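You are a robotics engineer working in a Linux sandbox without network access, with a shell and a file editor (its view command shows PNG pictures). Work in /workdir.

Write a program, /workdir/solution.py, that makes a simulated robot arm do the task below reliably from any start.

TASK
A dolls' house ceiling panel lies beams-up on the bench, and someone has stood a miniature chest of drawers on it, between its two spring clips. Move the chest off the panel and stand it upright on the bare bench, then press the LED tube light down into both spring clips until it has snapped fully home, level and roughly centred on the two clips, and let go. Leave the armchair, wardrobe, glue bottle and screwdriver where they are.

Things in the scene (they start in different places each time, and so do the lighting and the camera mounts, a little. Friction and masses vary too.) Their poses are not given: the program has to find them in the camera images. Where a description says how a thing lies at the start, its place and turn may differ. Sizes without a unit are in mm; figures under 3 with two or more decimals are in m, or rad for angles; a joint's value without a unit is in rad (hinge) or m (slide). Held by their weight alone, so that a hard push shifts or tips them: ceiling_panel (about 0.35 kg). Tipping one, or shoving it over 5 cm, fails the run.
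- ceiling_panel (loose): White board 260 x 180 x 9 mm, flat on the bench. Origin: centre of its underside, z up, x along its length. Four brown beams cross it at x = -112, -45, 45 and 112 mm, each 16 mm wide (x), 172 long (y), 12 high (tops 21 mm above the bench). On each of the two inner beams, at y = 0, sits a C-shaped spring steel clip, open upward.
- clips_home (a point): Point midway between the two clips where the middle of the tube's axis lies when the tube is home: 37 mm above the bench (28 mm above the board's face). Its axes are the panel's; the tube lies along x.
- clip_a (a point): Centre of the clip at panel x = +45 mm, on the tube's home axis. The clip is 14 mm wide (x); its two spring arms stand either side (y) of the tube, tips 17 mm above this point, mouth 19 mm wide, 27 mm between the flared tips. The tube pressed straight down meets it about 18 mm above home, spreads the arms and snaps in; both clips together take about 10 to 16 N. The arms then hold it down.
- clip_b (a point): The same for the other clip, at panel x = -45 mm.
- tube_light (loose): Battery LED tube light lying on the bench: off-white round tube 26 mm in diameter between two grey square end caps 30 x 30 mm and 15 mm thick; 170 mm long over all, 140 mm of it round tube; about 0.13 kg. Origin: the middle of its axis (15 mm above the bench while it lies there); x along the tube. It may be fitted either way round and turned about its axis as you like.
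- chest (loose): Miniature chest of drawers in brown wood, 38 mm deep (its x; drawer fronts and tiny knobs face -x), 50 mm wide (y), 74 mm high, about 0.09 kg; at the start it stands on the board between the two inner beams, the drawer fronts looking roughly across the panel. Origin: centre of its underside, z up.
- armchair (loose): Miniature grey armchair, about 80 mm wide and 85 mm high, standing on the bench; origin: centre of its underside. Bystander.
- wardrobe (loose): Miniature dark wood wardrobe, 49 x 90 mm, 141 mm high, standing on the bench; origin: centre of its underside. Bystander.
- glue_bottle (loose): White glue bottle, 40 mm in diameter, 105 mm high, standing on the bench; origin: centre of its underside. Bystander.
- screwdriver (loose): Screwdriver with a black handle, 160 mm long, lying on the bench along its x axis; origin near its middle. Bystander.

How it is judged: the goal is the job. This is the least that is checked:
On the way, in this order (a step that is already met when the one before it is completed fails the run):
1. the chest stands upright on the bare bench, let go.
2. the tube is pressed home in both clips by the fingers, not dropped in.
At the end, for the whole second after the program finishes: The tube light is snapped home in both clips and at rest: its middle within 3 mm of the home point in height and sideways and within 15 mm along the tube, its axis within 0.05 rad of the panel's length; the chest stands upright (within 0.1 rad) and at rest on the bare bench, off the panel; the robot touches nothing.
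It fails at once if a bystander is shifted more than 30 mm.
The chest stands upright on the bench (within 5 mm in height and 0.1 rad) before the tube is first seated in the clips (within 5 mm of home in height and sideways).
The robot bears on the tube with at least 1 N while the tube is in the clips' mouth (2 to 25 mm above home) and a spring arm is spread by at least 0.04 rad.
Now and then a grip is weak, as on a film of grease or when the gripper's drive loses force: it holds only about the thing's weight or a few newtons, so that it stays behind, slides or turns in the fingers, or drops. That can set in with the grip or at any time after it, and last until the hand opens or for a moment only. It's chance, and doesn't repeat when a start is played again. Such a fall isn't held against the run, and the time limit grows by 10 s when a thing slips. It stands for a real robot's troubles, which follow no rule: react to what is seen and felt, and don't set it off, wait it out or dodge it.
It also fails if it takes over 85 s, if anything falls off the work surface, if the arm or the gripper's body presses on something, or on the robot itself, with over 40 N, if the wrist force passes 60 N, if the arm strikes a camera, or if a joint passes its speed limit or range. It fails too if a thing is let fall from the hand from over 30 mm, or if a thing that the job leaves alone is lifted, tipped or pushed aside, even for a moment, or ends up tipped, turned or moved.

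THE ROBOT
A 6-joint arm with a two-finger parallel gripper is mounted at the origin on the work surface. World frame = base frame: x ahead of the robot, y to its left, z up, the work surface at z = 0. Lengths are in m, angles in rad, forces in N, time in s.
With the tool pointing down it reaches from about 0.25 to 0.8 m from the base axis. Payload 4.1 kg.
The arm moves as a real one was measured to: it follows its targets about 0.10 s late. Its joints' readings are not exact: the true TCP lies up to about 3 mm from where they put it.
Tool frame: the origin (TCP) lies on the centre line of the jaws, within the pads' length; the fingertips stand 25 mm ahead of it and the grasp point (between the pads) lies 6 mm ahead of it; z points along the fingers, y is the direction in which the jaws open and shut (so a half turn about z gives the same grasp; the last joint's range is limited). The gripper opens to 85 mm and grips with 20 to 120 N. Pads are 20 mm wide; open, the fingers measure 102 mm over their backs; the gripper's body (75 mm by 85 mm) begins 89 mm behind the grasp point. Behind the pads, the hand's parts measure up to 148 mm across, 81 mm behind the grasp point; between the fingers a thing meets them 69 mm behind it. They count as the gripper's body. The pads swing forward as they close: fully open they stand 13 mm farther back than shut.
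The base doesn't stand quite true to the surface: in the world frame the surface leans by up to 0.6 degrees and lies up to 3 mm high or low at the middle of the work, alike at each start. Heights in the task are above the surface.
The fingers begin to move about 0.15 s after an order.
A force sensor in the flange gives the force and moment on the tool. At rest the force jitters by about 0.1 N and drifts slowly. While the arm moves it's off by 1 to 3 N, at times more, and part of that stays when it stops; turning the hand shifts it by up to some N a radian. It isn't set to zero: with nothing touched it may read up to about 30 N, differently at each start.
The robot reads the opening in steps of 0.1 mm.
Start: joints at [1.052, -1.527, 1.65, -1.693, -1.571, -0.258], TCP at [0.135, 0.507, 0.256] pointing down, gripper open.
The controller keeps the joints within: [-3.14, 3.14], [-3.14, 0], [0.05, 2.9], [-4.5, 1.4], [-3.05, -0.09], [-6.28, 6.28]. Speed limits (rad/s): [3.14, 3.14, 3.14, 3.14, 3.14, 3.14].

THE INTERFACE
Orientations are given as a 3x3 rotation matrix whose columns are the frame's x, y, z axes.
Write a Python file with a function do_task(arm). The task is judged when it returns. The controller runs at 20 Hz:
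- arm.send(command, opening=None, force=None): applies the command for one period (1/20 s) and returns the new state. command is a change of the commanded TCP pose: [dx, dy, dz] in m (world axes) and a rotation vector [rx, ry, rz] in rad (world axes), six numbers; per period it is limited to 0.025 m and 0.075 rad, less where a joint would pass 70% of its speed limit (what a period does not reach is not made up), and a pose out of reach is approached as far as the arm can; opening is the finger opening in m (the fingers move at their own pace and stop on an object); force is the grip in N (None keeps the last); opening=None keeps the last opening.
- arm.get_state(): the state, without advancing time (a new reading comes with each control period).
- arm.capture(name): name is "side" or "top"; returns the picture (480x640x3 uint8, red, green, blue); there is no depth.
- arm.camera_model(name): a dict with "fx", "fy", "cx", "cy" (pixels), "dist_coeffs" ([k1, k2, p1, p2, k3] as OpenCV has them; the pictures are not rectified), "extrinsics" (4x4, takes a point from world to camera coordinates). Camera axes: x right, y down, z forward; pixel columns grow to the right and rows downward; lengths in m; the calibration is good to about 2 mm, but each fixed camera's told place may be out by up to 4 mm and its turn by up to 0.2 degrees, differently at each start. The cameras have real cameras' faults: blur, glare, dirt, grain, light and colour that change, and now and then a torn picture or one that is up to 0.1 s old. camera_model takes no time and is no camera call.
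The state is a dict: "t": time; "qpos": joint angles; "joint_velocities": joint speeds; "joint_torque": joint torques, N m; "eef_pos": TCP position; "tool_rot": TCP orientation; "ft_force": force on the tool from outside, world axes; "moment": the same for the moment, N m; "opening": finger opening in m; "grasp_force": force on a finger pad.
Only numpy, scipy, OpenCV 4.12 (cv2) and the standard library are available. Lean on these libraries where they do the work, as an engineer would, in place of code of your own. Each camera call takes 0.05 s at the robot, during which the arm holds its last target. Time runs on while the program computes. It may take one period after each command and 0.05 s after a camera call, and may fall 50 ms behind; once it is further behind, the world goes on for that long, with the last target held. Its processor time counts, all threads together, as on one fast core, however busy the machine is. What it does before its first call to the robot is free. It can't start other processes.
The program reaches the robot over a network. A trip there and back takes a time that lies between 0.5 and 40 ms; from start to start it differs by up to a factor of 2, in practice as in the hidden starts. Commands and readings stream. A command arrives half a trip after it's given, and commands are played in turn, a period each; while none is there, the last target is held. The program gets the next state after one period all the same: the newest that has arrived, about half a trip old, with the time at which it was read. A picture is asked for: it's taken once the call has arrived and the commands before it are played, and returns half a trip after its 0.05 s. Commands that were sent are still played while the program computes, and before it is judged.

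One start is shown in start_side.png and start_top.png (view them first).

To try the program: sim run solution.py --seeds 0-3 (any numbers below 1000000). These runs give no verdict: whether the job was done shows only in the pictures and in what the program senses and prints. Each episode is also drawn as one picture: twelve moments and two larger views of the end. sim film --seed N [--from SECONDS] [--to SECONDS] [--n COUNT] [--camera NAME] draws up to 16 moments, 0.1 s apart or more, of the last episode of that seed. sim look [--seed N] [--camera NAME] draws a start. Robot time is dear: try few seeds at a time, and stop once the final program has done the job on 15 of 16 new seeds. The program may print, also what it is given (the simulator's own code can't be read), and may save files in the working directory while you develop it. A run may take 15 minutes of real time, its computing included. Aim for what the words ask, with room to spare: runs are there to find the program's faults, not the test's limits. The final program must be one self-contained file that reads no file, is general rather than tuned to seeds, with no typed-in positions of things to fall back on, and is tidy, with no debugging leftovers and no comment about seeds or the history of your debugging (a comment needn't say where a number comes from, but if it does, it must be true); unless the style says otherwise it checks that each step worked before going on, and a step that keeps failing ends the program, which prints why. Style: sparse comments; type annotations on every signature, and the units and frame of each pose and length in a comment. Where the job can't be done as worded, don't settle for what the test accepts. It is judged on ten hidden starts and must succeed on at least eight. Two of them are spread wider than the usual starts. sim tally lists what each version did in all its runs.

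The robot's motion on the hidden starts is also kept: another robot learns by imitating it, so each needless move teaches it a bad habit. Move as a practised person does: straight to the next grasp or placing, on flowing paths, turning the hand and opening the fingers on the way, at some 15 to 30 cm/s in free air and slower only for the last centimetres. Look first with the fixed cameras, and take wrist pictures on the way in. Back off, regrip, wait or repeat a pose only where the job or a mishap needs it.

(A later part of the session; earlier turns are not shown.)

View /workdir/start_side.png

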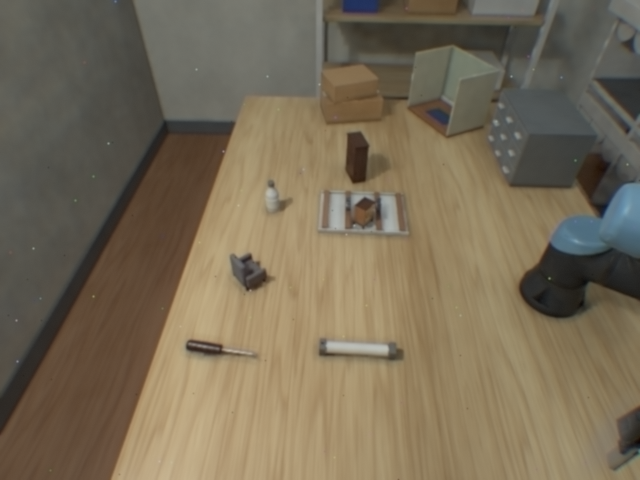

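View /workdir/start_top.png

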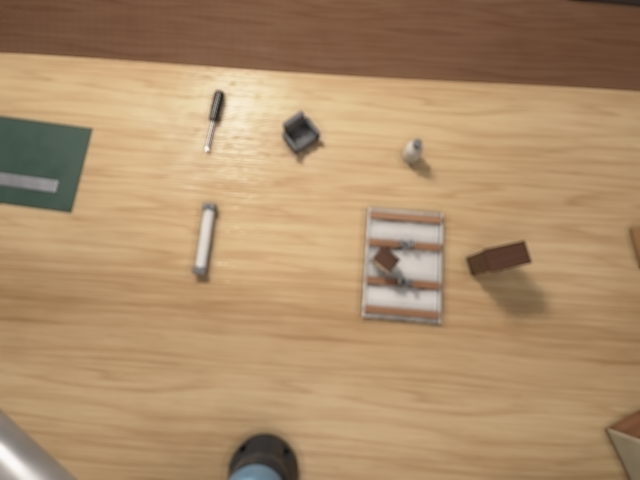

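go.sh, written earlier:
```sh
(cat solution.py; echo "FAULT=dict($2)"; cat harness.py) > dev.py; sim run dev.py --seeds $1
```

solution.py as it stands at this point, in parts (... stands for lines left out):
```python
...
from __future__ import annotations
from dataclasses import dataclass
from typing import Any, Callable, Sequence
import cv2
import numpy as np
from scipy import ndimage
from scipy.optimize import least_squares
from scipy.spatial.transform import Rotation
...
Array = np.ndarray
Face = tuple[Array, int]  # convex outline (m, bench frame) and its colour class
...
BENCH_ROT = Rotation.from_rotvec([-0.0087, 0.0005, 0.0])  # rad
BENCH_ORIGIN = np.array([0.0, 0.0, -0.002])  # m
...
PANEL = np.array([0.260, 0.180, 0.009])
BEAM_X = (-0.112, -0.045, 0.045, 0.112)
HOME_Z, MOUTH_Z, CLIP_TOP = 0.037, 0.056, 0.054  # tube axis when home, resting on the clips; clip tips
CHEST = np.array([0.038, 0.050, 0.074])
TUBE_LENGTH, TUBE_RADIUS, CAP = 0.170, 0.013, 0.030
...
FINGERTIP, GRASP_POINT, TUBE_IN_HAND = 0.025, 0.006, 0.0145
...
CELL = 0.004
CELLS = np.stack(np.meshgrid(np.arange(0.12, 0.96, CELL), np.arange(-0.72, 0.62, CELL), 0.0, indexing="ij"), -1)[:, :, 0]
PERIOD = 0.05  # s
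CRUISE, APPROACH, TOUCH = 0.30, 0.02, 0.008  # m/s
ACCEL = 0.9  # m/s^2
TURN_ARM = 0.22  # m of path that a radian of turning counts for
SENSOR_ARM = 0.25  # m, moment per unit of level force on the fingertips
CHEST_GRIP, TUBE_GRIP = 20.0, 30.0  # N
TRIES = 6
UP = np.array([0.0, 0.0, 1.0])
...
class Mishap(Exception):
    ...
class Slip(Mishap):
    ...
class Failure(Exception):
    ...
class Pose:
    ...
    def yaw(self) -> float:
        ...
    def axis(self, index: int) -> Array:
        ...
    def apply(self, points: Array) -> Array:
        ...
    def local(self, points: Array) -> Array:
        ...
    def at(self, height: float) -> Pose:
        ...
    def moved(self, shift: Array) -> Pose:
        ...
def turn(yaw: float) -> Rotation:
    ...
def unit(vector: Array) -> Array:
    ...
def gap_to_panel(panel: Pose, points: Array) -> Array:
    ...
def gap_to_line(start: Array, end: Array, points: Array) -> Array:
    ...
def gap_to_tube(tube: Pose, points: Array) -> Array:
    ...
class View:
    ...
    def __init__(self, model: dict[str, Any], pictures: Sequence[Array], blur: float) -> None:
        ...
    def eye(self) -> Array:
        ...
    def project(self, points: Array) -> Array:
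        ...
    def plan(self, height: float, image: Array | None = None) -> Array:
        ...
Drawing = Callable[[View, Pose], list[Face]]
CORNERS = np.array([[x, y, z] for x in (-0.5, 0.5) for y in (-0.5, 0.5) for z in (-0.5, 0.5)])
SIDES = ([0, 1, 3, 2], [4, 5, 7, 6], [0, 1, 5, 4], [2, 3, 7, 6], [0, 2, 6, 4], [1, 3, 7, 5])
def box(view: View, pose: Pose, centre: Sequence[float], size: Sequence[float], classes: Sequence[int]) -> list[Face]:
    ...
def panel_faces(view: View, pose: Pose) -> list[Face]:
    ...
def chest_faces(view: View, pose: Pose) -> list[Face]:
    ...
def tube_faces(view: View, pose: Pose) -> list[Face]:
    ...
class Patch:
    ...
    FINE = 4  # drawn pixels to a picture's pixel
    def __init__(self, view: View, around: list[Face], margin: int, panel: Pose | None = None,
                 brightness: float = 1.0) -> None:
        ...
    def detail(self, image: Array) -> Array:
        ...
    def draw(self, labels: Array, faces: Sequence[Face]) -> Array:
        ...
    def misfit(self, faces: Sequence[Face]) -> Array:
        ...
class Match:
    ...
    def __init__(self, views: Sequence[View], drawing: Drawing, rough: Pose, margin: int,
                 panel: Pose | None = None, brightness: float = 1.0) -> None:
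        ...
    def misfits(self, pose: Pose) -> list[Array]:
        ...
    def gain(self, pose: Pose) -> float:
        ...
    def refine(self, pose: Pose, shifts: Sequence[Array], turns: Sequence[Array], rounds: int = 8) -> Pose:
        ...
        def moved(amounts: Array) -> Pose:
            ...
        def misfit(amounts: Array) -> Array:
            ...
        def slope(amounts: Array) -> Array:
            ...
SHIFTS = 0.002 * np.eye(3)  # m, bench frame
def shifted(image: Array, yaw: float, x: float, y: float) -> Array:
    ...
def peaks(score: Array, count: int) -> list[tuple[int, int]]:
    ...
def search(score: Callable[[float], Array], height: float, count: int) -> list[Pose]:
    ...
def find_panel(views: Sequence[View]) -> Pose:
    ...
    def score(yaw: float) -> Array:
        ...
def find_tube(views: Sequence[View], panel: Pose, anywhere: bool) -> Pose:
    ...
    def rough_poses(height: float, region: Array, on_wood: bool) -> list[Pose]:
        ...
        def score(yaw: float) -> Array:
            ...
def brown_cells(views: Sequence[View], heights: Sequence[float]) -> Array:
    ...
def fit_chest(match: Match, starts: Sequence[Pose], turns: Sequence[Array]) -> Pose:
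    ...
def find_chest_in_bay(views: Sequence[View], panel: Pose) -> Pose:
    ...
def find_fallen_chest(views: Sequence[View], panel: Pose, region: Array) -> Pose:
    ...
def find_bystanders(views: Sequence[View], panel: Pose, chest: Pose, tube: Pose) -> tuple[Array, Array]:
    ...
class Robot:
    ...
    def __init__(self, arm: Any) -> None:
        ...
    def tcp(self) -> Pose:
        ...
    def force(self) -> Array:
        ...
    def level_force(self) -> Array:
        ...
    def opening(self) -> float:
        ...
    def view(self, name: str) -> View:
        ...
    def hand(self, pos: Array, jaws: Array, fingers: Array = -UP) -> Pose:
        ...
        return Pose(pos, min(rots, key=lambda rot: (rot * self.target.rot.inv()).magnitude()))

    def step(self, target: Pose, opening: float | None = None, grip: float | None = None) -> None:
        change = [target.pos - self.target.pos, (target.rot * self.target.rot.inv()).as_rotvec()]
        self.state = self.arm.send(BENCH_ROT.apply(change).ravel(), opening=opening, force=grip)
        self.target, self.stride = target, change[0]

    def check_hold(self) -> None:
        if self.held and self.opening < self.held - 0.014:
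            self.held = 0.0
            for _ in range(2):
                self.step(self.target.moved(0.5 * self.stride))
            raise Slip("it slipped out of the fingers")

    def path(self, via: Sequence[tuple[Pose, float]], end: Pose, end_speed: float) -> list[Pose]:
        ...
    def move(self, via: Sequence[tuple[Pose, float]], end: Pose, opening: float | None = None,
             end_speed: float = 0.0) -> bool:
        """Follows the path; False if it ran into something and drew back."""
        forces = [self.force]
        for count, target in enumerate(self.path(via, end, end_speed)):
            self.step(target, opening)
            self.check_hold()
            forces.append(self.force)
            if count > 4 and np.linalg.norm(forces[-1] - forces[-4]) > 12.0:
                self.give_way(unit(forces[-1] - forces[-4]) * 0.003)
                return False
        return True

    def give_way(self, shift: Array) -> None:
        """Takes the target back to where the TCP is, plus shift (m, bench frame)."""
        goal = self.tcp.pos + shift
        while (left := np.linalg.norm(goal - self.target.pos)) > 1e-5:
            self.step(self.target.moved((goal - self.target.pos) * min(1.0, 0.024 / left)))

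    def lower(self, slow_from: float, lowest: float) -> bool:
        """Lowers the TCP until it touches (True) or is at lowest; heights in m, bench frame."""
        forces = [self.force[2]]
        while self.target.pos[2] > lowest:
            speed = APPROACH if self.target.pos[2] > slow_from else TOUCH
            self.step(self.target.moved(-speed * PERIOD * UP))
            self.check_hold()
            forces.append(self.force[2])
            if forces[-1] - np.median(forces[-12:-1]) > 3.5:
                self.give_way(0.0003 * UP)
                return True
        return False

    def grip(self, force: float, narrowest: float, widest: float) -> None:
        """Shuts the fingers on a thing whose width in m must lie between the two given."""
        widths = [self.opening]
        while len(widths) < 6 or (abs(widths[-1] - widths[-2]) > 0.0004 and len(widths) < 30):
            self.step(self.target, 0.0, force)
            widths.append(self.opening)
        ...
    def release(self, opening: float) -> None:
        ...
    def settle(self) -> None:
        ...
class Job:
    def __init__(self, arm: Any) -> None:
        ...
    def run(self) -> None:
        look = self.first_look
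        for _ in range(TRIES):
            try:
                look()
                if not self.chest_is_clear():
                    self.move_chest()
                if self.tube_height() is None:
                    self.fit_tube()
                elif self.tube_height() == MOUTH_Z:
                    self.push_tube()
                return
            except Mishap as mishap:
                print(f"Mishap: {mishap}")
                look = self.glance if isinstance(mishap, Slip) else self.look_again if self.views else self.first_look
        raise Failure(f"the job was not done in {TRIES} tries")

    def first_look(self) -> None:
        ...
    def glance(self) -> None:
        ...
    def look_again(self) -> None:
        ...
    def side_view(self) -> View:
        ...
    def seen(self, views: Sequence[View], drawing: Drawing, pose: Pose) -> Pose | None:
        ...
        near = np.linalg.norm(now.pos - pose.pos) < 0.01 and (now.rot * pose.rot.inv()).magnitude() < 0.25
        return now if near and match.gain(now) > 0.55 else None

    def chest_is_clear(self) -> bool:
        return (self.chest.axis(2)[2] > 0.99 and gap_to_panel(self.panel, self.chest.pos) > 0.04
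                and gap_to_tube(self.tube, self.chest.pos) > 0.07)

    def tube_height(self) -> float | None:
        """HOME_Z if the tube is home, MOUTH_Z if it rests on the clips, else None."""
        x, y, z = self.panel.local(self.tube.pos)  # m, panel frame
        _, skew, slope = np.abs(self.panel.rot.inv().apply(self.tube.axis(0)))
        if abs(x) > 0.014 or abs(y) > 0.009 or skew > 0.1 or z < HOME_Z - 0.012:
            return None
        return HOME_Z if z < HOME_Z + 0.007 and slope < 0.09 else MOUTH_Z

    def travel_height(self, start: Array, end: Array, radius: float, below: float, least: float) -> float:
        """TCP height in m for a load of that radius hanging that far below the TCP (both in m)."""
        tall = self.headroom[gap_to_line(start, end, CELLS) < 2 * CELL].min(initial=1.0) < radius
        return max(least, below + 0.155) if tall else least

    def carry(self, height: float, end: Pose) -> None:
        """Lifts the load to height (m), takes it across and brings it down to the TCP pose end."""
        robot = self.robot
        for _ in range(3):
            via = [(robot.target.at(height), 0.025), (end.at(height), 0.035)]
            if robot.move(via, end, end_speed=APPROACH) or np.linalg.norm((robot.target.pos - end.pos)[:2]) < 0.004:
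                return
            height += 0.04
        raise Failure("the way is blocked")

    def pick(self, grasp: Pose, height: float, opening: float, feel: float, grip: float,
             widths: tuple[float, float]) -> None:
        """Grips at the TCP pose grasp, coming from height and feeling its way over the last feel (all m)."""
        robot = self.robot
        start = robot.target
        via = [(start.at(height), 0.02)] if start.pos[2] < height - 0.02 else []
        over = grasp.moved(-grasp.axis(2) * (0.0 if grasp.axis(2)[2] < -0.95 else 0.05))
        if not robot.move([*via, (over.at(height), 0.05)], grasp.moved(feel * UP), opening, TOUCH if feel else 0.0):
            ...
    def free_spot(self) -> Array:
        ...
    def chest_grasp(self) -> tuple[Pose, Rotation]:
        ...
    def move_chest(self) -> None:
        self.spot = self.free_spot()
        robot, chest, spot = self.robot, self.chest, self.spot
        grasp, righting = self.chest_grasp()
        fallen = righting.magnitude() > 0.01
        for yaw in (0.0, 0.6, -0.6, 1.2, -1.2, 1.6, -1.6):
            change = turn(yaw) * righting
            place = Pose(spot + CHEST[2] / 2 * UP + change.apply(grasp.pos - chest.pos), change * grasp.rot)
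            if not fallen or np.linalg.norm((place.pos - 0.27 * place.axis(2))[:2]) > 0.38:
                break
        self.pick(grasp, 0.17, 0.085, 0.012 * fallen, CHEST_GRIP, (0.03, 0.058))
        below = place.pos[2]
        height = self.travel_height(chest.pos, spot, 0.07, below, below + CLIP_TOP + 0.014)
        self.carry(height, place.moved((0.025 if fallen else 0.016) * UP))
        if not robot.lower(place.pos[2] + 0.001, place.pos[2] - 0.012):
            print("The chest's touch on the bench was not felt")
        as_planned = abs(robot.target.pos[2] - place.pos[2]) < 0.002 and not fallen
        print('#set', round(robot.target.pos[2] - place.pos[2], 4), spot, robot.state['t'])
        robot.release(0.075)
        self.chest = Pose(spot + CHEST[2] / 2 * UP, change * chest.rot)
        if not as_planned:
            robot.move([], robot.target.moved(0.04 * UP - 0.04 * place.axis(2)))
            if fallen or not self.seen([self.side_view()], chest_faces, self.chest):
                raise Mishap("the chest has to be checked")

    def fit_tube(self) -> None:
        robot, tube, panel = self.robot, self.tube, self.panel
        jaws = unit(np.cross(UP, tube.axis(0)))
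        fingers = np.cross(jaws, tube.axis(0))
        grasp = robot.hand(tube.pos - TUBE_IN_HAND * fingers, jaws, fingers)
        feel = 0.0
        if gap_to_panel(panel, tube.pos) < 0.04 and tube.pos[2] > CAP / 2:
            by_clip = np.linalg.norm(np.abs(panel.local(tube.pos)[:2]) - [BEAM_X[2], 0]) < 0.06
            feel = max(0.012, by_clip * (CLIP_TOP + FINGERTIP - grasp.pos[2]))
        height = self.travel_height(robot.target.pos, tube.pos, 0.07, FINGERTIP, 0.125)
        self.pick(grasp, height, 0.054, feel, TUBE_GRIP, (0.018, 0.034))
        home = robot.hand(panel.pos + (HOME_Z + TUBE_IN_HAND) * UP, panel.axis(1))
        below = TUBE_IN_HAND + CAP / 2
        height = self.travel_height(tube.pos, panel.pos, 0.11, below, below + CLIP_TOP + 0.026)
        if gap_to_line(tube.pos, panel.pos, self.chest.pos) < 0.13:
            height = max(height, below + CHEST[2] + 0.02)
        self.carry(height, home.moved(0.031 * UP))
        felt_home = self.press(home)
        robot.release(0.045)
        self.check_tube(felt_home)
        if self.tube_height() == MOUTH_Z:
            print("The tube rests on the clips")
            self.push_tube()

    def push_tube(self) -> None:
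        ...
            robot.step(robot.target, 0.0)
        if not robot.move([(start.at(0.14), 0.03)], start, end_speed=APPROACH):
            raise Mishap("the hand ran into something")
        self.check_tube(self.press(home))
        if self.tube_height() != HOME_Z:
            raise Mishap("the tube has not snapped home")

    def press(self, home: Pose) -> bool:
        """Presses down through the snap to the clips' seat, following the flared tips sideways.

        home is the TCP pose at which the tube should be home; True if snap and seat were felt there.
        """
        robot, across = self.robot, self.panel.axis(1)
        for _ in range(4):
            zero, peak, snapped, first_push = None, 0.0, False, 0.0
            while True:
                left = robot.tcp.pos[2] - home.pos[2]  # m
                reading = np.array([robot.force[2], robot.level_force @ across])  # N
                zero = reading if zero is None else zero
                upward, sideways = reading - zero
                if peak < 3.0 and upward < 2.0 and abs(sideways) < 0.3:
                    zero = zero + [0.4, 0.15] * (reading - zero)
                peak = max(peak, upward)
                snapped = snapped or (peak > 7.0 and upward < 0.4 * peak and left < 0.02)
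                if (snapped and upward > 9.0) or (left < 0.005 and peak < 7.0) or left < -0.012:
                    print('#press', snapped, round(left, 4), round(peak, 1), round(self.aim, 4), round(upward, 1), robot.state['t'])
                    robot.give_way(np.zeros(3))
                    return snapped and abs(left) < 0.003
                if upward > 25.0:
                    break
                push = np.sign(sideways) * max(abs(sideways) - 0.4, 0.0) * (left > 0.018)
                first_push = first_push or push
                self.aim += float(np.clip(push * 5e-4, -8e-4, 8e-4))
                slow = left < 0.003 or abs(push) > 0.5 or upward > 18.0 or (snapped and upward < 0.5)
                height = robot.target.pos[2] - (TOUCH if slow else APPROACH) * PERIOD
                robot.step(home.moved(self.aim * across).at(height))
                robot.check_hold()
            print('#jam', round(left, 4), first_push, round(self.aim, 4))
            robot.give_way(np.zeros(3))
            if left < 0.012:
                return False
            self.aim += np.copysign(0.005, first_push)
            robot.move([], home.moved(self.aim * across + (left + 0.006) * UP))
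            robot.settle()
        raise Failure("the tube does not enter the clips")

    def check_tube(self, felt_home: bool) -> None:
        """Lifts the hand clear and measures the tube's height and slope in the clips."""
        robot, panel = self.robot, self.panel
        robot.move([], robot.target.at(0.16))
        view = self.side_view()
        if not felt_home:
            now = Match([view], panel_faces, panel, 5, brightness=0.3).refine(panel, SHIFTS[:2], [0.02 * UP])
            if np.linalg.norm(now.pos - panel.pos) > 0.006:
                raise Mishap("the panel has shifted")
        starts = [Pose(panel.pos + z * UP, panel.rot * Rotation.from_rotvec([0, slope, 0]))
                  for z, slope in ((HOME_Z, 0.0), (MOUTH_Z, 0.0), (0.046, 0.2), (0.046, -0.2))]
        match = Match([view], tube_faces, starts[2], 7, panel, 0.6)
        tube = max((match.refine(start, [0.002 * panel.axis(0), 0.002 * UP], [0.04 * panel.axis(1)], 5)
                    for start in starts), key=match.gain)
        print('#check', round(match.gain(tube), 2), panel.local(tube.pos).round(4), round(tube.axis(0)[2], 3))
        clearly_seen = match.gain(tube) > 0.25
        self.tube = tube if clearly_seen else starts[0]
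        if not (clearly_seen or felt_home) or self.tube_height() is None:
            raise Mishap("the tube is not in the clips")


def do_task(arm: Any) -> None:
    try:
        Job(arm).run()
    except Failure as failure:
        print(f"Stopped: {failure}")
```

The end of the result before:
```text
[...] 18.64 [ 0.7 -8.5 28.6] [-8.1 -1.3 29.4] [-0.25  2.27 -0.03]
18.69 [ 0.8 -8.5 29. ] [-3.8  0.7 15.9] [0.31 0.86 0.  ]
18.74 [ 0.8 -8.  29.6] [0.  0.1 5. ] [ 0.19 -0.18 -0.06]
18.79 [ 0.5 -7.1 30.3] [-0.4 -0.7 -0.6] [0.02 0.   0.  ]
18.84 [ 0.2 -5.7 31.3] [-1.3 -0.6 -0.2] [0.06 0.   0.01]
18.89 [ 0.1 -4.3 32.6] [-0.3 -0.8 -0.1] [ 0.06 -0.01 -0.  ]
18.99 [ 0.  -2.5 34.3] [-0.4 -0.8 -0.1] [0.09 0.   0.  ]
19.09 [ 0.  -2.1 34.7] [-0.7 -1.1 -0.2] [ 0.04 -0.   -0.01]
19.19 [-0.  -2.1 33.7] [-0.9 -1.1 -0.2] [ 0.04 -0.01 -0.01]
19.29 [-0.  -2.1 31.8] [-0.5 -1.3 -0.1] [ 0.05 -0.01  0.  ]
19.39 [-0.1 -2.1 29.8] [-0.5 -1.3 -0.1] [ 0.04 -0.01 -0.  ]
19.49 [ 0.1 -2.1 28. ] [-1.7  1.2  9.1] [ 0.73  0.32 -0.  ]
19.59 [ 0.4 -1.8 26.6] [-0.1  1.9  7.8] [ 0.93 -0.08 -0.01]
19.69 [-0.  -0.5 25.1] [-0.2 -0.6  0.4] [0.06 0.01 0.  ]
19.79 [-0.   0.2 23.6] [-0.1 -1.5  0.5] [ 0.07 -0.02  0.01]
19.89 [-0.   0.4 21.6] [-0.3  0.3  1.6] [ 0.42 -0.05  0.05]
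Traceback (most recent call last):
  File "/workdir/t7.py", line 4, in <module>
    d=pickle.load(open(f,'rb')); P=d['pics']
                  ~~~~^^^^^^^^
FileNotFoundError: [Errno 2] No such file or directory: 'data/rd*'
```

```bash
cd /workdir; sim film --seed 7 --from 5.6 --to 7.1 --n 12; python3 - <<'E'
import pickle,numpy as np
d=pickle.load(open('data/rb494.pkl','rb'))
for c,o,f,s in d['log']:
    if 5.0<s['t']<13.2 and (s['t']<6.0 or 8.3<s['t']<9.2 or s['t']>10.8): print(round(s['t'],2),s['eef_pos'].round(4),s['ft_force'].round(1),o,round(s['opening'],4),round(s['grasp_force'],1))
E
```

```text
picture: /workdir/pics/part_0_7.png
5.04 [ 0.5484 -0.1594  0.0781] [ 2.8 -2.1 -0.1] 0.0 0.0742 0.0
5.09 [ 0.5484 -0.1594  0.0781] [ 2.9 -2.3  0.1] 0.0 0.0666 0.0
5.14 [ 0.5484 -0.1594  0.0781] [ 2.7 -2.3  0.1] 0.0 0.0592 0.0
5.19 [ 0.5484 -0.1594  0.0781] [3.3 1.4 1.7] 0.0 0.0516 0.8
5.24 [ 0.5486 -0.1595  0.0784] [ 4.2 -2.2  2.1] 0.0 0.049 23.0
5.29 [ 0.5486 -0.1595  0.0783] [ 3.4 -2.1  2.1] 0.0 0.049 22.9
5.34 [ 0.5486 -0.1595  0.0784] [ 3.2 -2.2  1.5] None 0.049 22.9
5.39 [ 0.5483 -0.1593  0.0786] [ 2.7 -2.1 -1.4] None 0.049 22.6
5.44 [ 0.5482 -0.1592  0.0799] [ 3.1 -2.2 -1.3] None 0.049 22.6
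5.49 [ 0.5481 -0.1592  0.083 ] [ 3.3 -2.4 -1.8] None 0.0521 0.0
5.54 [ 0.5482 -0.1591  0.0884] [ 3.8 -2.3 -2.6] None 0.0529 0.0
5.59 [ 0.5482 -0.1591  0.0959] [ 3.1 -2.2 -1.6] None 0.0529 0.0
5.64 [ 0.5482 -0.159   0.1053] [ 3.4 -3.  -0.1] None 0.0529 0.0
5.69 [ 0.5478 -0.1584  0.1151] [ 3.  -2.2  1.3] None 0.0529 0.0
5.74 [ 0.5464 -0.1567  0.1236] [ 3.3 -2.   1.6] None 0.0529 0.0
5.79 [ 0.5435 -0.1535  0.1298] [ 3.6 -3.1  0.3] None 0.0529 0.0
5.84 [ 0.5391 -0.1487  0.1339] [ 2.9 -3.9  0.9] None 0.0529 0.0
5.89 [ 0.533  -0.1421  0.136 ] [ 3.  -1.8  1.3] None 0.0529 0.0
5.94 [ 0.5253 -0.1337  0.1367] [ 4.4 -1.8  0.3] None 0.0529 0.0
5.99 [ 0.5163 -0.1239  0.1368] [ 2.3 -2.2  0.1] None 0.0529 0.0
8.34 [ 0.5469 -0.1623  0.0841] [ 2.8 -2.8  0.1] 0.085 0.085 0.0
8.39 [ 0.5469 -0.1623  0.0813] [ 2.4 -3.1  0.4] 0.085 0.085 0.0
8.44 [ 0.547  -0.1624  0.0796] [ 3.  -1.9  0.2] 0.0 0.085 0.0
8.49 [ 0.547  -0.1624  0.0786] [ 2.6 -2.2 -0.5] 0.0 0.085 0.0
8.54 [ 0.547  -0.1624  0.0782] [ 2.7 -2.3  0.1] 0.0 0.085 0.0
8.59 [ 0.547  -0.1624  0.0781] [ 3.  -2.  -0.4] 0.0 0.0815 0.0
8.64 [ 0.547  -0.1624  0.0781] [ 2.5 -2.  -0.1] 0.0 0.0742 0.0
8.69 [ 0.547  -0.1624  0.0781] [ 2.8 -1.8 -0.2] 0.0 0.0666 0.0
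8.74 [ 0.5471 -0.1624  0.0781] [ 3.  -1.8 -0.2] 0.0 0.0592 0.0
8.79 [ 0.5471 -0.1624  0.0782] [ 3.  -2.1  0. ] 0.0 0.0516 0.0
8.84 [ 0.5472 -0.1625  0.0784] [ 3.7 -2.1  1.8] 0.0 0.049 22.9
8.89 [ 0.5472 -0.1625  0.0784] [ 3.5 -2.   2. ] 0.0 0.049 22.9
8.94 [ 0.5472 -0.1625  0.0784] [ 3.5 -2.1  1.7] None 0.049 22.9
8.99 [ 0.547  -0.1624  0.0786] [ 3.3 -2.  -1.6] None 0.049 22.6
9.04 [ 0.5469 -0.1623  0.0799] [ 2.9 -1.4 -2. ] None 0.049 22.6
9.09 [ 0.5468 -0.1622  0.0828] [ 3.2 -2.  -2.2] None 0.049 22.6
9.14 [ 0.5468 -0.1622  0.0878] [ 3.4 -2.6 -2.7] None 0.049 22.5
9.19 [ 0.5468 -0.1621  0.0948] [ 3.  -2.4 -1.7] None 0.049 22.5
10.84 [ 0.412  -0.0113  0.079 ] [ 2.9 -1.8 -1.1] None 0.0492 17.8
10.89 [ 0.412  -0.0113  0.078 ] [ 2.8 -2.2 -1.1] None 0.0492 17.8
10.94 [ 0.412  -0.0113  0.077 ] [ 3.  -2.4 -0.6] None 0.0492 17.8
10.99 [ 0.412  -0.0113  0.076 ] [ 3.1 -2.2 -0.8] None 0.0492 17.8
11.04 [ 0.412  -0.0113  0.075 ] [ 2.7 -2.3 -0.5] None 0.0492 17.8
11.09 [ 0.412  -0.0113  0.074 ] [ 2.8 -2.2 -1.2] None 0.0492 17.8
11.14 [ 0.412  -0.0113  0.073 ] [ 3.2 -2.3 -1.3] None 0.0492 17.8
11.19 [ 0.412  -0.0113  0.072 ] [ 3.  -1.4 -0.6] None 0.0492 17.8
11.24 [ 0.412  -0.0113  0.071 ] [ 2.5 -2.  -0.6] None 0.0492 17.8
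11.29 [ 0.412  -0.0113  0.07  ] [ 2.4 -2.  -1. ] None 0.0492 17.8
11.34 [ 0.4119 -0.0113  0.0691] [ 2.8 -2.2 -1. ] None 0.0492 17.8
11.39 [ 0.4119 -0.0114  0.0686] [ 2.7 -2.4 -0.7] None 0.0492 17.8
11.44 [ 0.412  -0.0114  0.0681] [ 1.8 -1.6  1.1] None 0.0492 18.0
11.49 [ 0.412  -0.0114  0.0678] [ 2.2 -1.7  1.9] None 0.0492 17.3
11.54 [ 0.4121 -0.0114  0.0674] [ 2.4 -1.6  2.1] None 0.0492 17.5
11.59 [ 0.4121 -0.0114  0.067 ] [ 2.4 -1.5  1.8] None 0.0492 17.7
11.64 [ 0.4121 -0.0114  0.0666] [ 2.6 -1.4  1.9] None 0.0492 17.9
11.69 [ 0.4121 -0.0114  0.0662] [ 2.6 -1.1  1.8] None 0.0492 18.0
11.74 [ 0.4121 -0.0114  0.0658] [ 2.7 -1.   1.8] None 0.0492 18.2
11.79 [ 0.4121 -0.0114  0.0654] [ 2.5 -1.6  2. ] None 0.0492 18.1
11.84 [ 0.4121 -0.0114  0.065 ] [ 2.6 -1.1  1.5] None 0.0492 17.8
11.89 [ 0.4121 -0.0114  0.0646] [ 3.  -1.3  1.8] None 0.0492 17.8
11.94 [ 0.4121 -0.0114  0.0642] [ 2.6 -1.   2. ] None 0.0492 17.8
11.99 [ 0.4121 -0.0114  0.0638] [ 3.  -1.2  1.8] None 0.0492 17.8
12.04 [ 0.4121 -0.0114  0.0634] [ 2.6 -1.3  1.9] None 0.0492 17.8
12.09 [ 0.4121 -0.0114  0.063 ] [ 2.9 -1.4  2. ] None 0.0493 17.8
12.14 [ 0.4121 -0.0114  0.0626] [ 2.9 -1.3  2.1] None 0.0493 17.8
12.19 [ 0.4121 -0.0114  0.0622] [ 2.9 -1.5  2.3] None 0.0493 17.8
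12.24 [ 0.4121 -0.0114  0.0618] [ 2.8 -1.5  2.2] None 0.0493 17.8
12.29 [ 0.4121 -0.0114  0.0614] [ 2.9 -1.2  2.1] None 0.0493 17.8
12.34 [ 0.4121 -0.0114  0.061 ] [ 2.6 -1.8  2. ] None 0.0493 17.8
12.39 [ 0.4121 -0.0114  0.0606] [ 2.8 -1.2  2.3] None 0.0493 17.8
12.44 [ 0.4121 -0.0114  0.0602] [ 2.8 -1.6  2.1] None 0.0493 17.8
12.49 [ 0.4121 -0.0114  0.0598] [ 3.1 -1.4  1.9] None 0.0493 17.8
12.54 [ 0.4121 -0.0114  0.0594] [ 2.7 -1.   2. ] None 0.0493 17.8
12.59 [ 0.4121 -0.0114  0.059 ] [ 2.6 -1.   1.3] None 0.0493 17.8
12.64 [ 0.4121 -0.0114  0.0586] [ 3.2 -1.7  1.9] None 0.0493 17.8
12.69 [ 0.4121 -0.0114  0.0582] [ 2.5 -1.1  2.2] None 0.0493 17.8
12.74 [ 0.4122 -0.0115  0.0579] [-1.4  0.1 14.7] None 0.0493 20.3
12.79 [ 0.4125 -0.0116  0.0579] [-1.9 -0.  20.2] None 0.0493 20.8
12.84 [ 0.4125 -0.0115  0.058 ] [ 3.  -1.5  3.7] 0.075 0.0493 20.2
12.89 [ 0.4123 -0.0115  0.0581] [ 2.7 -2.3 -1.1] 0.075 0.0492 20.9
12.94 [ 0.4122 -0.0114  0.0581] [ 3.1 -1.9 -0.8] 0.075 0.0492 20.9
12.99 [ 0.4122 -0.0115  0.0582] [ 2.8 -1.9  0.1] 0.075 0.0528 0.0
13.04 [ 0.4122 -0.0115  0.0582] [ 2.7 -1.9  0.3] 0.075 0.0601 0.0
13.09 [ 0.4122 -0.0115  0.0583] [ 2.7 -2.1  0.1] None 0.0677 0.0
13.14 [ 0.4121 -0.0114  0.0587] [ 2.8 -1.9 -0.4] None 0.0743 0.0
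13.19 [ 0.4121 -0.0114  0.0601] [ 3.  -2.3 -1.2] None 0.075 0.0
```

View /workdir/pics/part_0_7.png

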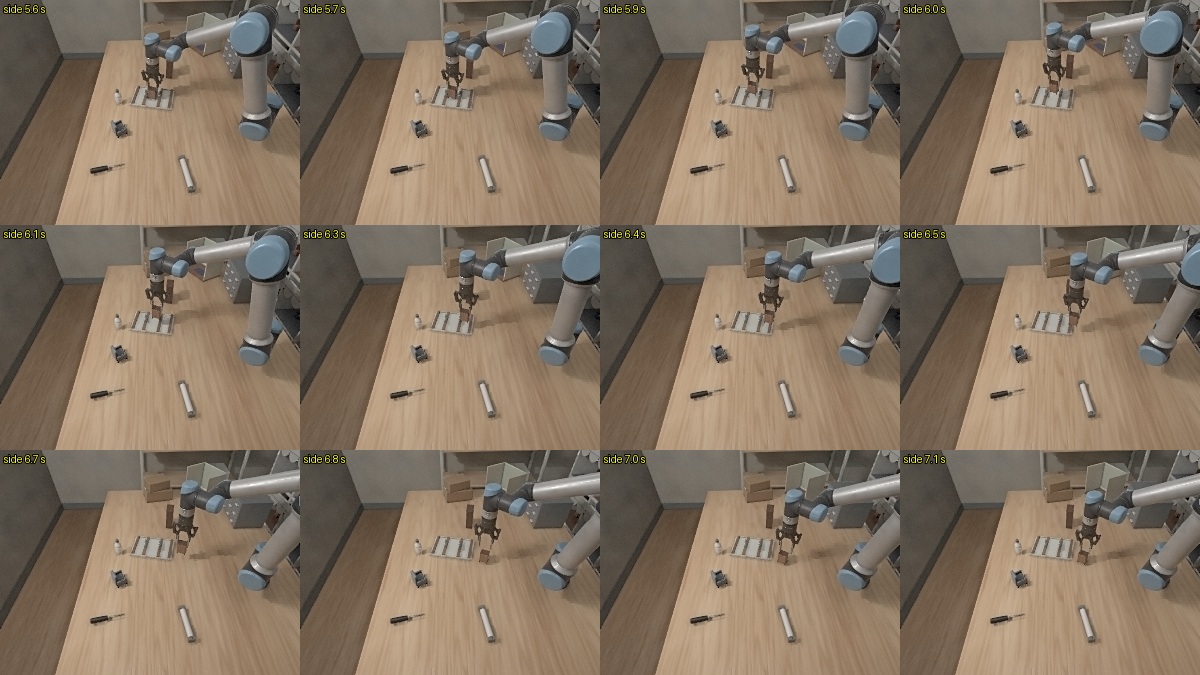

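```bash
cd /workdir; python3 - <<'E'
s=open('solution.py').read()
def rep(a,b):
    global s
    assert s.count(a)==1,a
    s=s.replace(a,b)
def between(a,b,new):
    global s
    i=s.index(a); j=s.index(b,i); s=s[:i]+new+s[j:]
between("    def check_hold","    def path(",'''    def holds(self) -> bool:
        """False if the pads lost touch for a moment, which halts the arm; raises Slip if the thing is gone."""
        if not self.held or (self.state["grasp_force"] > 0.02 and self.opening > self.held - 0.014):
            return True
        for _ in range(10):
            rise = np.clip(self.tcp.pos[2] - self.target.pos[2], 0.0, 0.02)  # m
            self.step(self.target.moved(self.stride * [0.5, 0.5, 0.0] + rise * UP))
            if self.opening < self.held - 0.014:
                self.held = 0.0
                raise Slip("it slipped out of the fingers")
            if self.state["grasp_force"] > 0.02:
                break
        return False

''')
rep('''"""Follows the path; False if it ran into something and drew back."""''','''"""Follows the path; False if it was cut short by a knock or a loose grip."""''')
rep('''            self.check_hold()
            forces.append(self.force)
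''','''            if not self.holds():
                return False
            forces.append(self.force)
''')
between("    def lower(","    def grip(",'''    def lower(self, slow_from: float, lowest: float) -> bool:
        """Lowers the TCP until it touches (True) or is at lowest; heights in m, bench frame."""
        forces = [self.force[2]]
        while self.target.pos[2] > lowest:
            speed, threshold = (APPROACH, 4.0) if self.target.pos[2] > slow_from else (TOUCH, 2.5)
            self.step(self.target.moved(-speed * PERIOD * UP))
            self.holds()
            if self.force[2] - np.median(forces[-20:]) > threshold:
                self.give_way(0.0003 * UP)
                return True
            forces.append(self.force[2])
        return False

''')
rep("                robot.check_hold()\n","                robot.holds()\n")
between("    def carry(","    def pick(",'''    def carry(self, height: float, end: Pose) -> None:
        """Lifts the load to height (m), takes it across and brings it down to the TCP pose end."""
        robot = self.robot
        for _ in range(4):
            via = [(robot.target.at(height), 0.025), (end.at(height), 0.035)]
            if robot.move(via, end, end_speed=APPROACH):
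                return
            if np.linalg.norm((robot.target.pos - end.pos)[:2]) < 0.006:
                return
            height += 0.02
        raise Failure("the way is blocked")

''')
rep('''place.moved((0.025 if fallen else 0.016) * UP))
        if not robot.lower(place.pos[2] + 0.001, place.pos[2] - 0.012):
            print("The chest's touch on the bench was not felt")
        as_planned = abs(robot.target.pos[2] - place.pos[2]) < 0.002 and not fallen
''','''place.moved(0.022 * UP))
        touched = robot.lower(place.pos[2] + 0.001, place.pos[2] - (0.015 if fallen else 0.004))
        as_planned = touched and abs(robot.target.pos[2] - place.pos[2]) < 0.002 and not fallen
''')
rep('''                if self.tube_height() is None:
                    self.fit_tube()
                elif self.tube_height() == MOUTH_Z:
                    self.push_tube()
''','''                if self.tube_in_clips() or not self.fit_tube():
                    self.push_tube()
''')
between("    def tube_height","    def travel_height",'''    def tube_in_clips(self) -> bool:
        """Whether the tube is home or rests in the clips' mouths."""
        x, y, z = self.panel.local(self.tube.pos)  # m, panel frame
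        skew = self.tube.axis(0) @ self.panel.axis(1)  # rad
        return abs(x) < 0.014 and abs(y) < 0.009 and abs(skew) < 0.1 and z > HOME_Z - 0.012

''')
rep("    def fit_tube(self) -> None:\n",'    def fit_tube(self) -> bool:\n        """Brings the tube to the clips and presses; False if it is in them but not surely home."""\n')
between("        felt_home = self.press(home)","    def press(",'''        seat = self.press(home)
        robot.release(0.045)
        return self.tube_is_home(seat)

    def push_tube(self) -> None:
        """Presses a tube that lies in the clips with the shut fingertips, which need no grip."""
        print("Pushing the tube home with the fingertips")
        robot, panel = self.robot, self.panel
        home = robot.hand(panel.pos + (HOME_Z + TUBE_RADIUS + FINGERTIP) * UP, panel.axis(1))
        start = home.moved(0.028 * UP + self.aim * panel.axis(1))
        if not robot.move([(start.at(0.16), 0.04)], start, 0.0, APPROACH):
            raise Mishap("the hand ran into something")
        if not self.tube_is_home(self.press(home)):
            raise Mishap("the tube has not snapped home")

''')
rep("def press(self, home: Pose) -> bool:","def press(self, home: Pose) -> float | None:")
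rep("home is the TCP pose at which the tube should be home; True if snap and seat were felt there.","home is the TCP pose at which the tube should be home. Gives the height above it (m) at which\n        the seat was felt, or None if it was not.")
between("                peak = max(peak, upward)","                if upward > 25.0",'''                peak = upward if left > 0.018 else max(peak, upward)
                snapped = snapped or (peak > 7.0 and upward < 0.4 * peak)
                seated = upward > 9.0 and (snapped or (left < 0.002 and peak == upward))
                if seated or left < (-0.012 if peak > 7.0 else -0.004):
                    print('#press', snapped, round(left, 4), round(peak, 1), round(self.aim, 4), round(upward, 1), robot.state['t'])
                    robot.give_way(np.zeros(3))
                    return left if seated else None
''')
rep("""            if left < 0.012:
                return False
""","""            if left < 0.012:
                return None
""")
between("    def check_tube","def do_task",'''    def tube_is_home(self, seat: float | None) -> bool:
        """Lifts the hand clear and checks by eye what was felt; seat is the result of press."""
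        robot, panel = self.robot, self.panel
        robot.move([], robot.target.at(0.16))
        view = self.side_view()
        felt_exactly = seat is not None and abs(seat) < 0.0015
        if not felt_exactly:
            now = Match([view], panel_faces, panel, 5, brightness=0.3).refine(panel, SHIFTS[:2], [0.02 * UP])
            if np.linalg.norm(now.pos - panel.pos) > 0.007:
                raise Mishap("the panel has shifted")
        starts = [Pose(panel.pos + z * UP, panel.rot * Rotation.from_rotvec([0, slope, 0]))
                  for z, slope in ((HOME_Z, 0.0), (MOUTH_Z, 0.0), (0.046, 0.2), (0.046, -0.2))]
        match = Match([view], tube_faces, starts[2], 7, panel, 0.6)
        tube = max((match.refine(start, [0.002 * panel.axis(0), 0.002 * UP], [0.04 * panel.axis(1)], 5)
                    for start in starts), key=match.gain)
        print('#check', round(match.gain(tube), 2), panel.local(tube.pos).round(4), round(tube.axis(0)[2], 3))
        clearly_seen = match.gain(tube) > 0.25
        self.tube = tube if clearly_seen else starts[0]
        if not (clearly_seen or felt_exactly) or not self.tube_in_clips():
            raise Mishap("the tube is not in the clips")
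        return seat is not None and self.tube.pos[2] < HOME_Z + 0.009 and abs(self.tube.axis(0)[2]) < 0.1


''')
open('solution.py','w').write(s)
E
./go.sh 7 "weak=[(1,17,0.008,2)],tag='d'"; ./go.sh 2 "weak=[(1,14,0.008,2)],tag='e'";  ./go.sh 4 "weak=[(1,20,0.008,2)],tag='f'"
```

```text
seed 7: ran (22.72 s, 3.59 s of it while the program computed)
  peaks (forces smoothed over 0.04 s; joint_speed as a share of its limit): {'wrist_N': 11.93, 'joint_speed': 0.37}
  printed:
    #tube [(1.61, array([0.404, 0.262, 0.013]), -1.4, np.float64(-0.0))]
    #chest 0.94 [0.0019 0.0047 0.0425] -0.18
    Mishap: it slipped out of the fingers
    #seen -0.09 [-0.0077  0.0068  0.    ] 0.15
    #tube [(1.7, array([0.404, 0.263, 0.01 ]), -1.4, np.float64(-0.01)), (0.15, array([ 0.12 , -0.078,  0.011]), -1.6, np.float64(-0.02)), (0.07, array([ 0.551, -0.258,  0.012]), 1.16, np.float64(0.04)), (0.17, array([ 0.622, -0.273,  0.015]), 1.4, np.float64(0.1)), (-0.46, array([ 0.551, -0.246,  0.028]), 1.08, np.float64(0.1)), (-0.44, array([ 0.505, -0.257,  0.041]), -0.37, np.float64(-0.16))]
    #seen -0.14 [-0.0074  0.0039  0.    ] 0.07
    #fallen [(0.62, array([ 0.336, -0.087,  0.028]), array([0.01, 0.18, 0.98])), (0.24, array([ 0.33 , -0.077,  0.003]), array([-0.3 , -0.95,  0.08])), (0.26, array([ 0.325, -0.077, -0.004]), array([ 0.7 ,  0.7 , -0.16]))]
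    #press True -0.0001 13.7 0.0027 10.0 19.7667
    #check 0.71 [-0.0027  0.      0.0366] -0.006
    log d737 grip dips at [6.2]
seed 7 drawn, picture: /workdir/pics/film_29_7.png
1 run
seed 2: ran (36.54 s, 5.93 s of it while the program computed)
  peaks (forces smoothed over 0.04 s; joint_speed as a share of its limit): {'wrist_N': 11.94, 'joint_speed': 0.44}
  printed:
    #tube [(1.9, array([ 0.539, -0.176,  0.009]), -1.6, np.float64(-0.0))]
    #chest 1.15 [-0.0003 -0.0009  0.0393] -0.06
    Mishap: it slipped out of the fingers
    #seen 0.05 [-0.005   0.0018  0.    ] 0.03
    #tube [(1.92, array([ 0.539, -0.176,  0.01 ]), -1.6, np.float64(-0.0)), (0.17, array([0.885, 0.268, 0.009]), -0.56, np.float64(0.11)), (-0.03, array([0.588, 0.186, 0.012]), 1.06, np.float64(0.08)), (0.06, array([0.504, 0.209, 0.018]), 1.28, np.float64(0.13)), (-0.17, array([0.585, 0.184, 0.021]), 1.06, np.float64(0.08)), (-0.09, array([0.51 , 0.205, 0.024]), 1.19, np.float64(0.09))]
    #seen 0.05 [-0.0042  0.0036  0.    ] 0.04
    #fallen [(0.31, array([0.429, 0.08 , 0.021]), array([-0.09,  0.02,  1.  ])), (0.28, array([0.434, 0.08 , 0.013]), array([-0.72, -0.68,  0.14])), (0.43, array([0.431, 0.085, 0.029]), array([-0.8 , -0.6 , -0.04]))]
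    #set -0.0142 [0.428 0.06  0.   ] 20.525
    Mishap: the chest has to be checked
    #tube [(1.94, array([ 0.539, -0.176,  0.009]), -1.6, np.float64(-0.0)), (0.16, array([0.886, 0.27 , 0.008]), -0.53, np.float64(0.09)), (-0.03, array([0.587, 0.185, 0.012]), 1.06, np.float64(0.09)), (0.05, array([0.512, 0.207, 0.015]), 1.21, np.float64(0.07)), (-0.17, array([0.585, 0.184, 0.02 ]), 1.06, np.float64(0.09)), (-0.04, array([0.511, 0.205, 0.022]), 1.2, np.float64(0.16))]
    #seen 0.77 [0.0059 0.0014 0.    ] 0.01
    #press True -0.0 13.1 -0.0005 11.3 33.5
    #check 0.9 [ 0.0048 -0.      0.0362] 0.008
    log e263 grip dips at [4.8, 5.2]
seed 2 drawn, picture: /workdir/pics/film_30_2.png
1 run
seed 4: ran (22.67 s, 5.35 s of it while the program computed)
  peaks (forces smoothed over 0.04 s; joint_speed as a share of its limit): {'wrist_N': 12.14, 'joint_speed': 0.38}
  printed:
    #tube [(1.58, array([ 0.525, -0.183,  0.01 ]), -0.66, np.float64(-0.0))]
    #chest 0.74 [ 0.0058 -0.0189  0.039 ] 1.5
    Mishap: it slipped out of the fingers
    #seen -0.05 [-0.0042  0.0067  0.    ] 0.04
    #tube [(1.94, array([ 0.525, -0.183,  0.009]), -0.66, np.float64(0.01)), (-0.08, array([0.715, 0.169, 0.014]), 0.25, np.float64(0.01)), (-0.33, array([0.565, 0.115, 0.025]), -1.62, np.float64(-0.08)), (0.14, array([0.493, 0.129, 0.011]), 1.16, np.float64(0.03)), (-0.12, array([0.566, 0.107, 0.022]), 0.99, np.float64(-0.15)), (-0.25, array([0.499, 0.128, 0.028]), 1.24, np.float64(-0.06))]
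    #seen 0.02 [-0.0031  0.0066  0.    ] 0.05
    #fallen [(1.1, array([ 0.407, -0.02 ,  0.032]), array([-0.04, -0.14,  0.99])), (0.59, array([ 0.41 , -0.03 ,  0.009]), array([-0.53, -0.72,  0.45])), (0.89, array([ 0.407, -0.025,  0.025]), array([-0.46, -0.85,  0.25]))]
    #press True 0.0 13.3 0.0018 9.7 19.4833
    #check 0.5 [-0.0002 -0.      0.0341] 0.001
    log f476 grip dips at [5.8]
seed 4 drawn, picture: /workdir/pics/film_31_4.png
1 run
```

View /workdir/pics/film_30_2.png

```bash
cd /workdir; cat > t8.py <<'E'
import pickle,cv2,numpy as np,sys
from solution import *
cols=[]
for f,pt in eval(sys.argv[1]):
    d=pickle.load(open(f'data/r{f}.pkl','rb')); P=d['pics']
    for i in [i for i in range(6,len(P),3) if P[i][1]=='top']:
        c=[]
        for j,n in((i,'top'),(i+3,'side')):
            ims=[q[2] for q in P[j:j+3]]; u=View(d['cam'][n],ims,1).project(np.array([pt]))[0].astype(int)
            c.append(cv2.resize(np.mean(ims,0).astype(np.uint8)[u[1]-40:u[1]+40,u[0]-40:u[0]+40,::-1],None,fx=5,fy=5,interpolation=cv2.INTER_CUBIC))
        cols.append(np.vstack(c))
cv2.imwrite('z.png',np.hstack(cols))
E
python3 t8.py "[('d737',(.336,-.087,.03)),('e263',(.43,.07,.03)),('f476',(.407,-.02,.03))]"
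```

View /workdir/z.png

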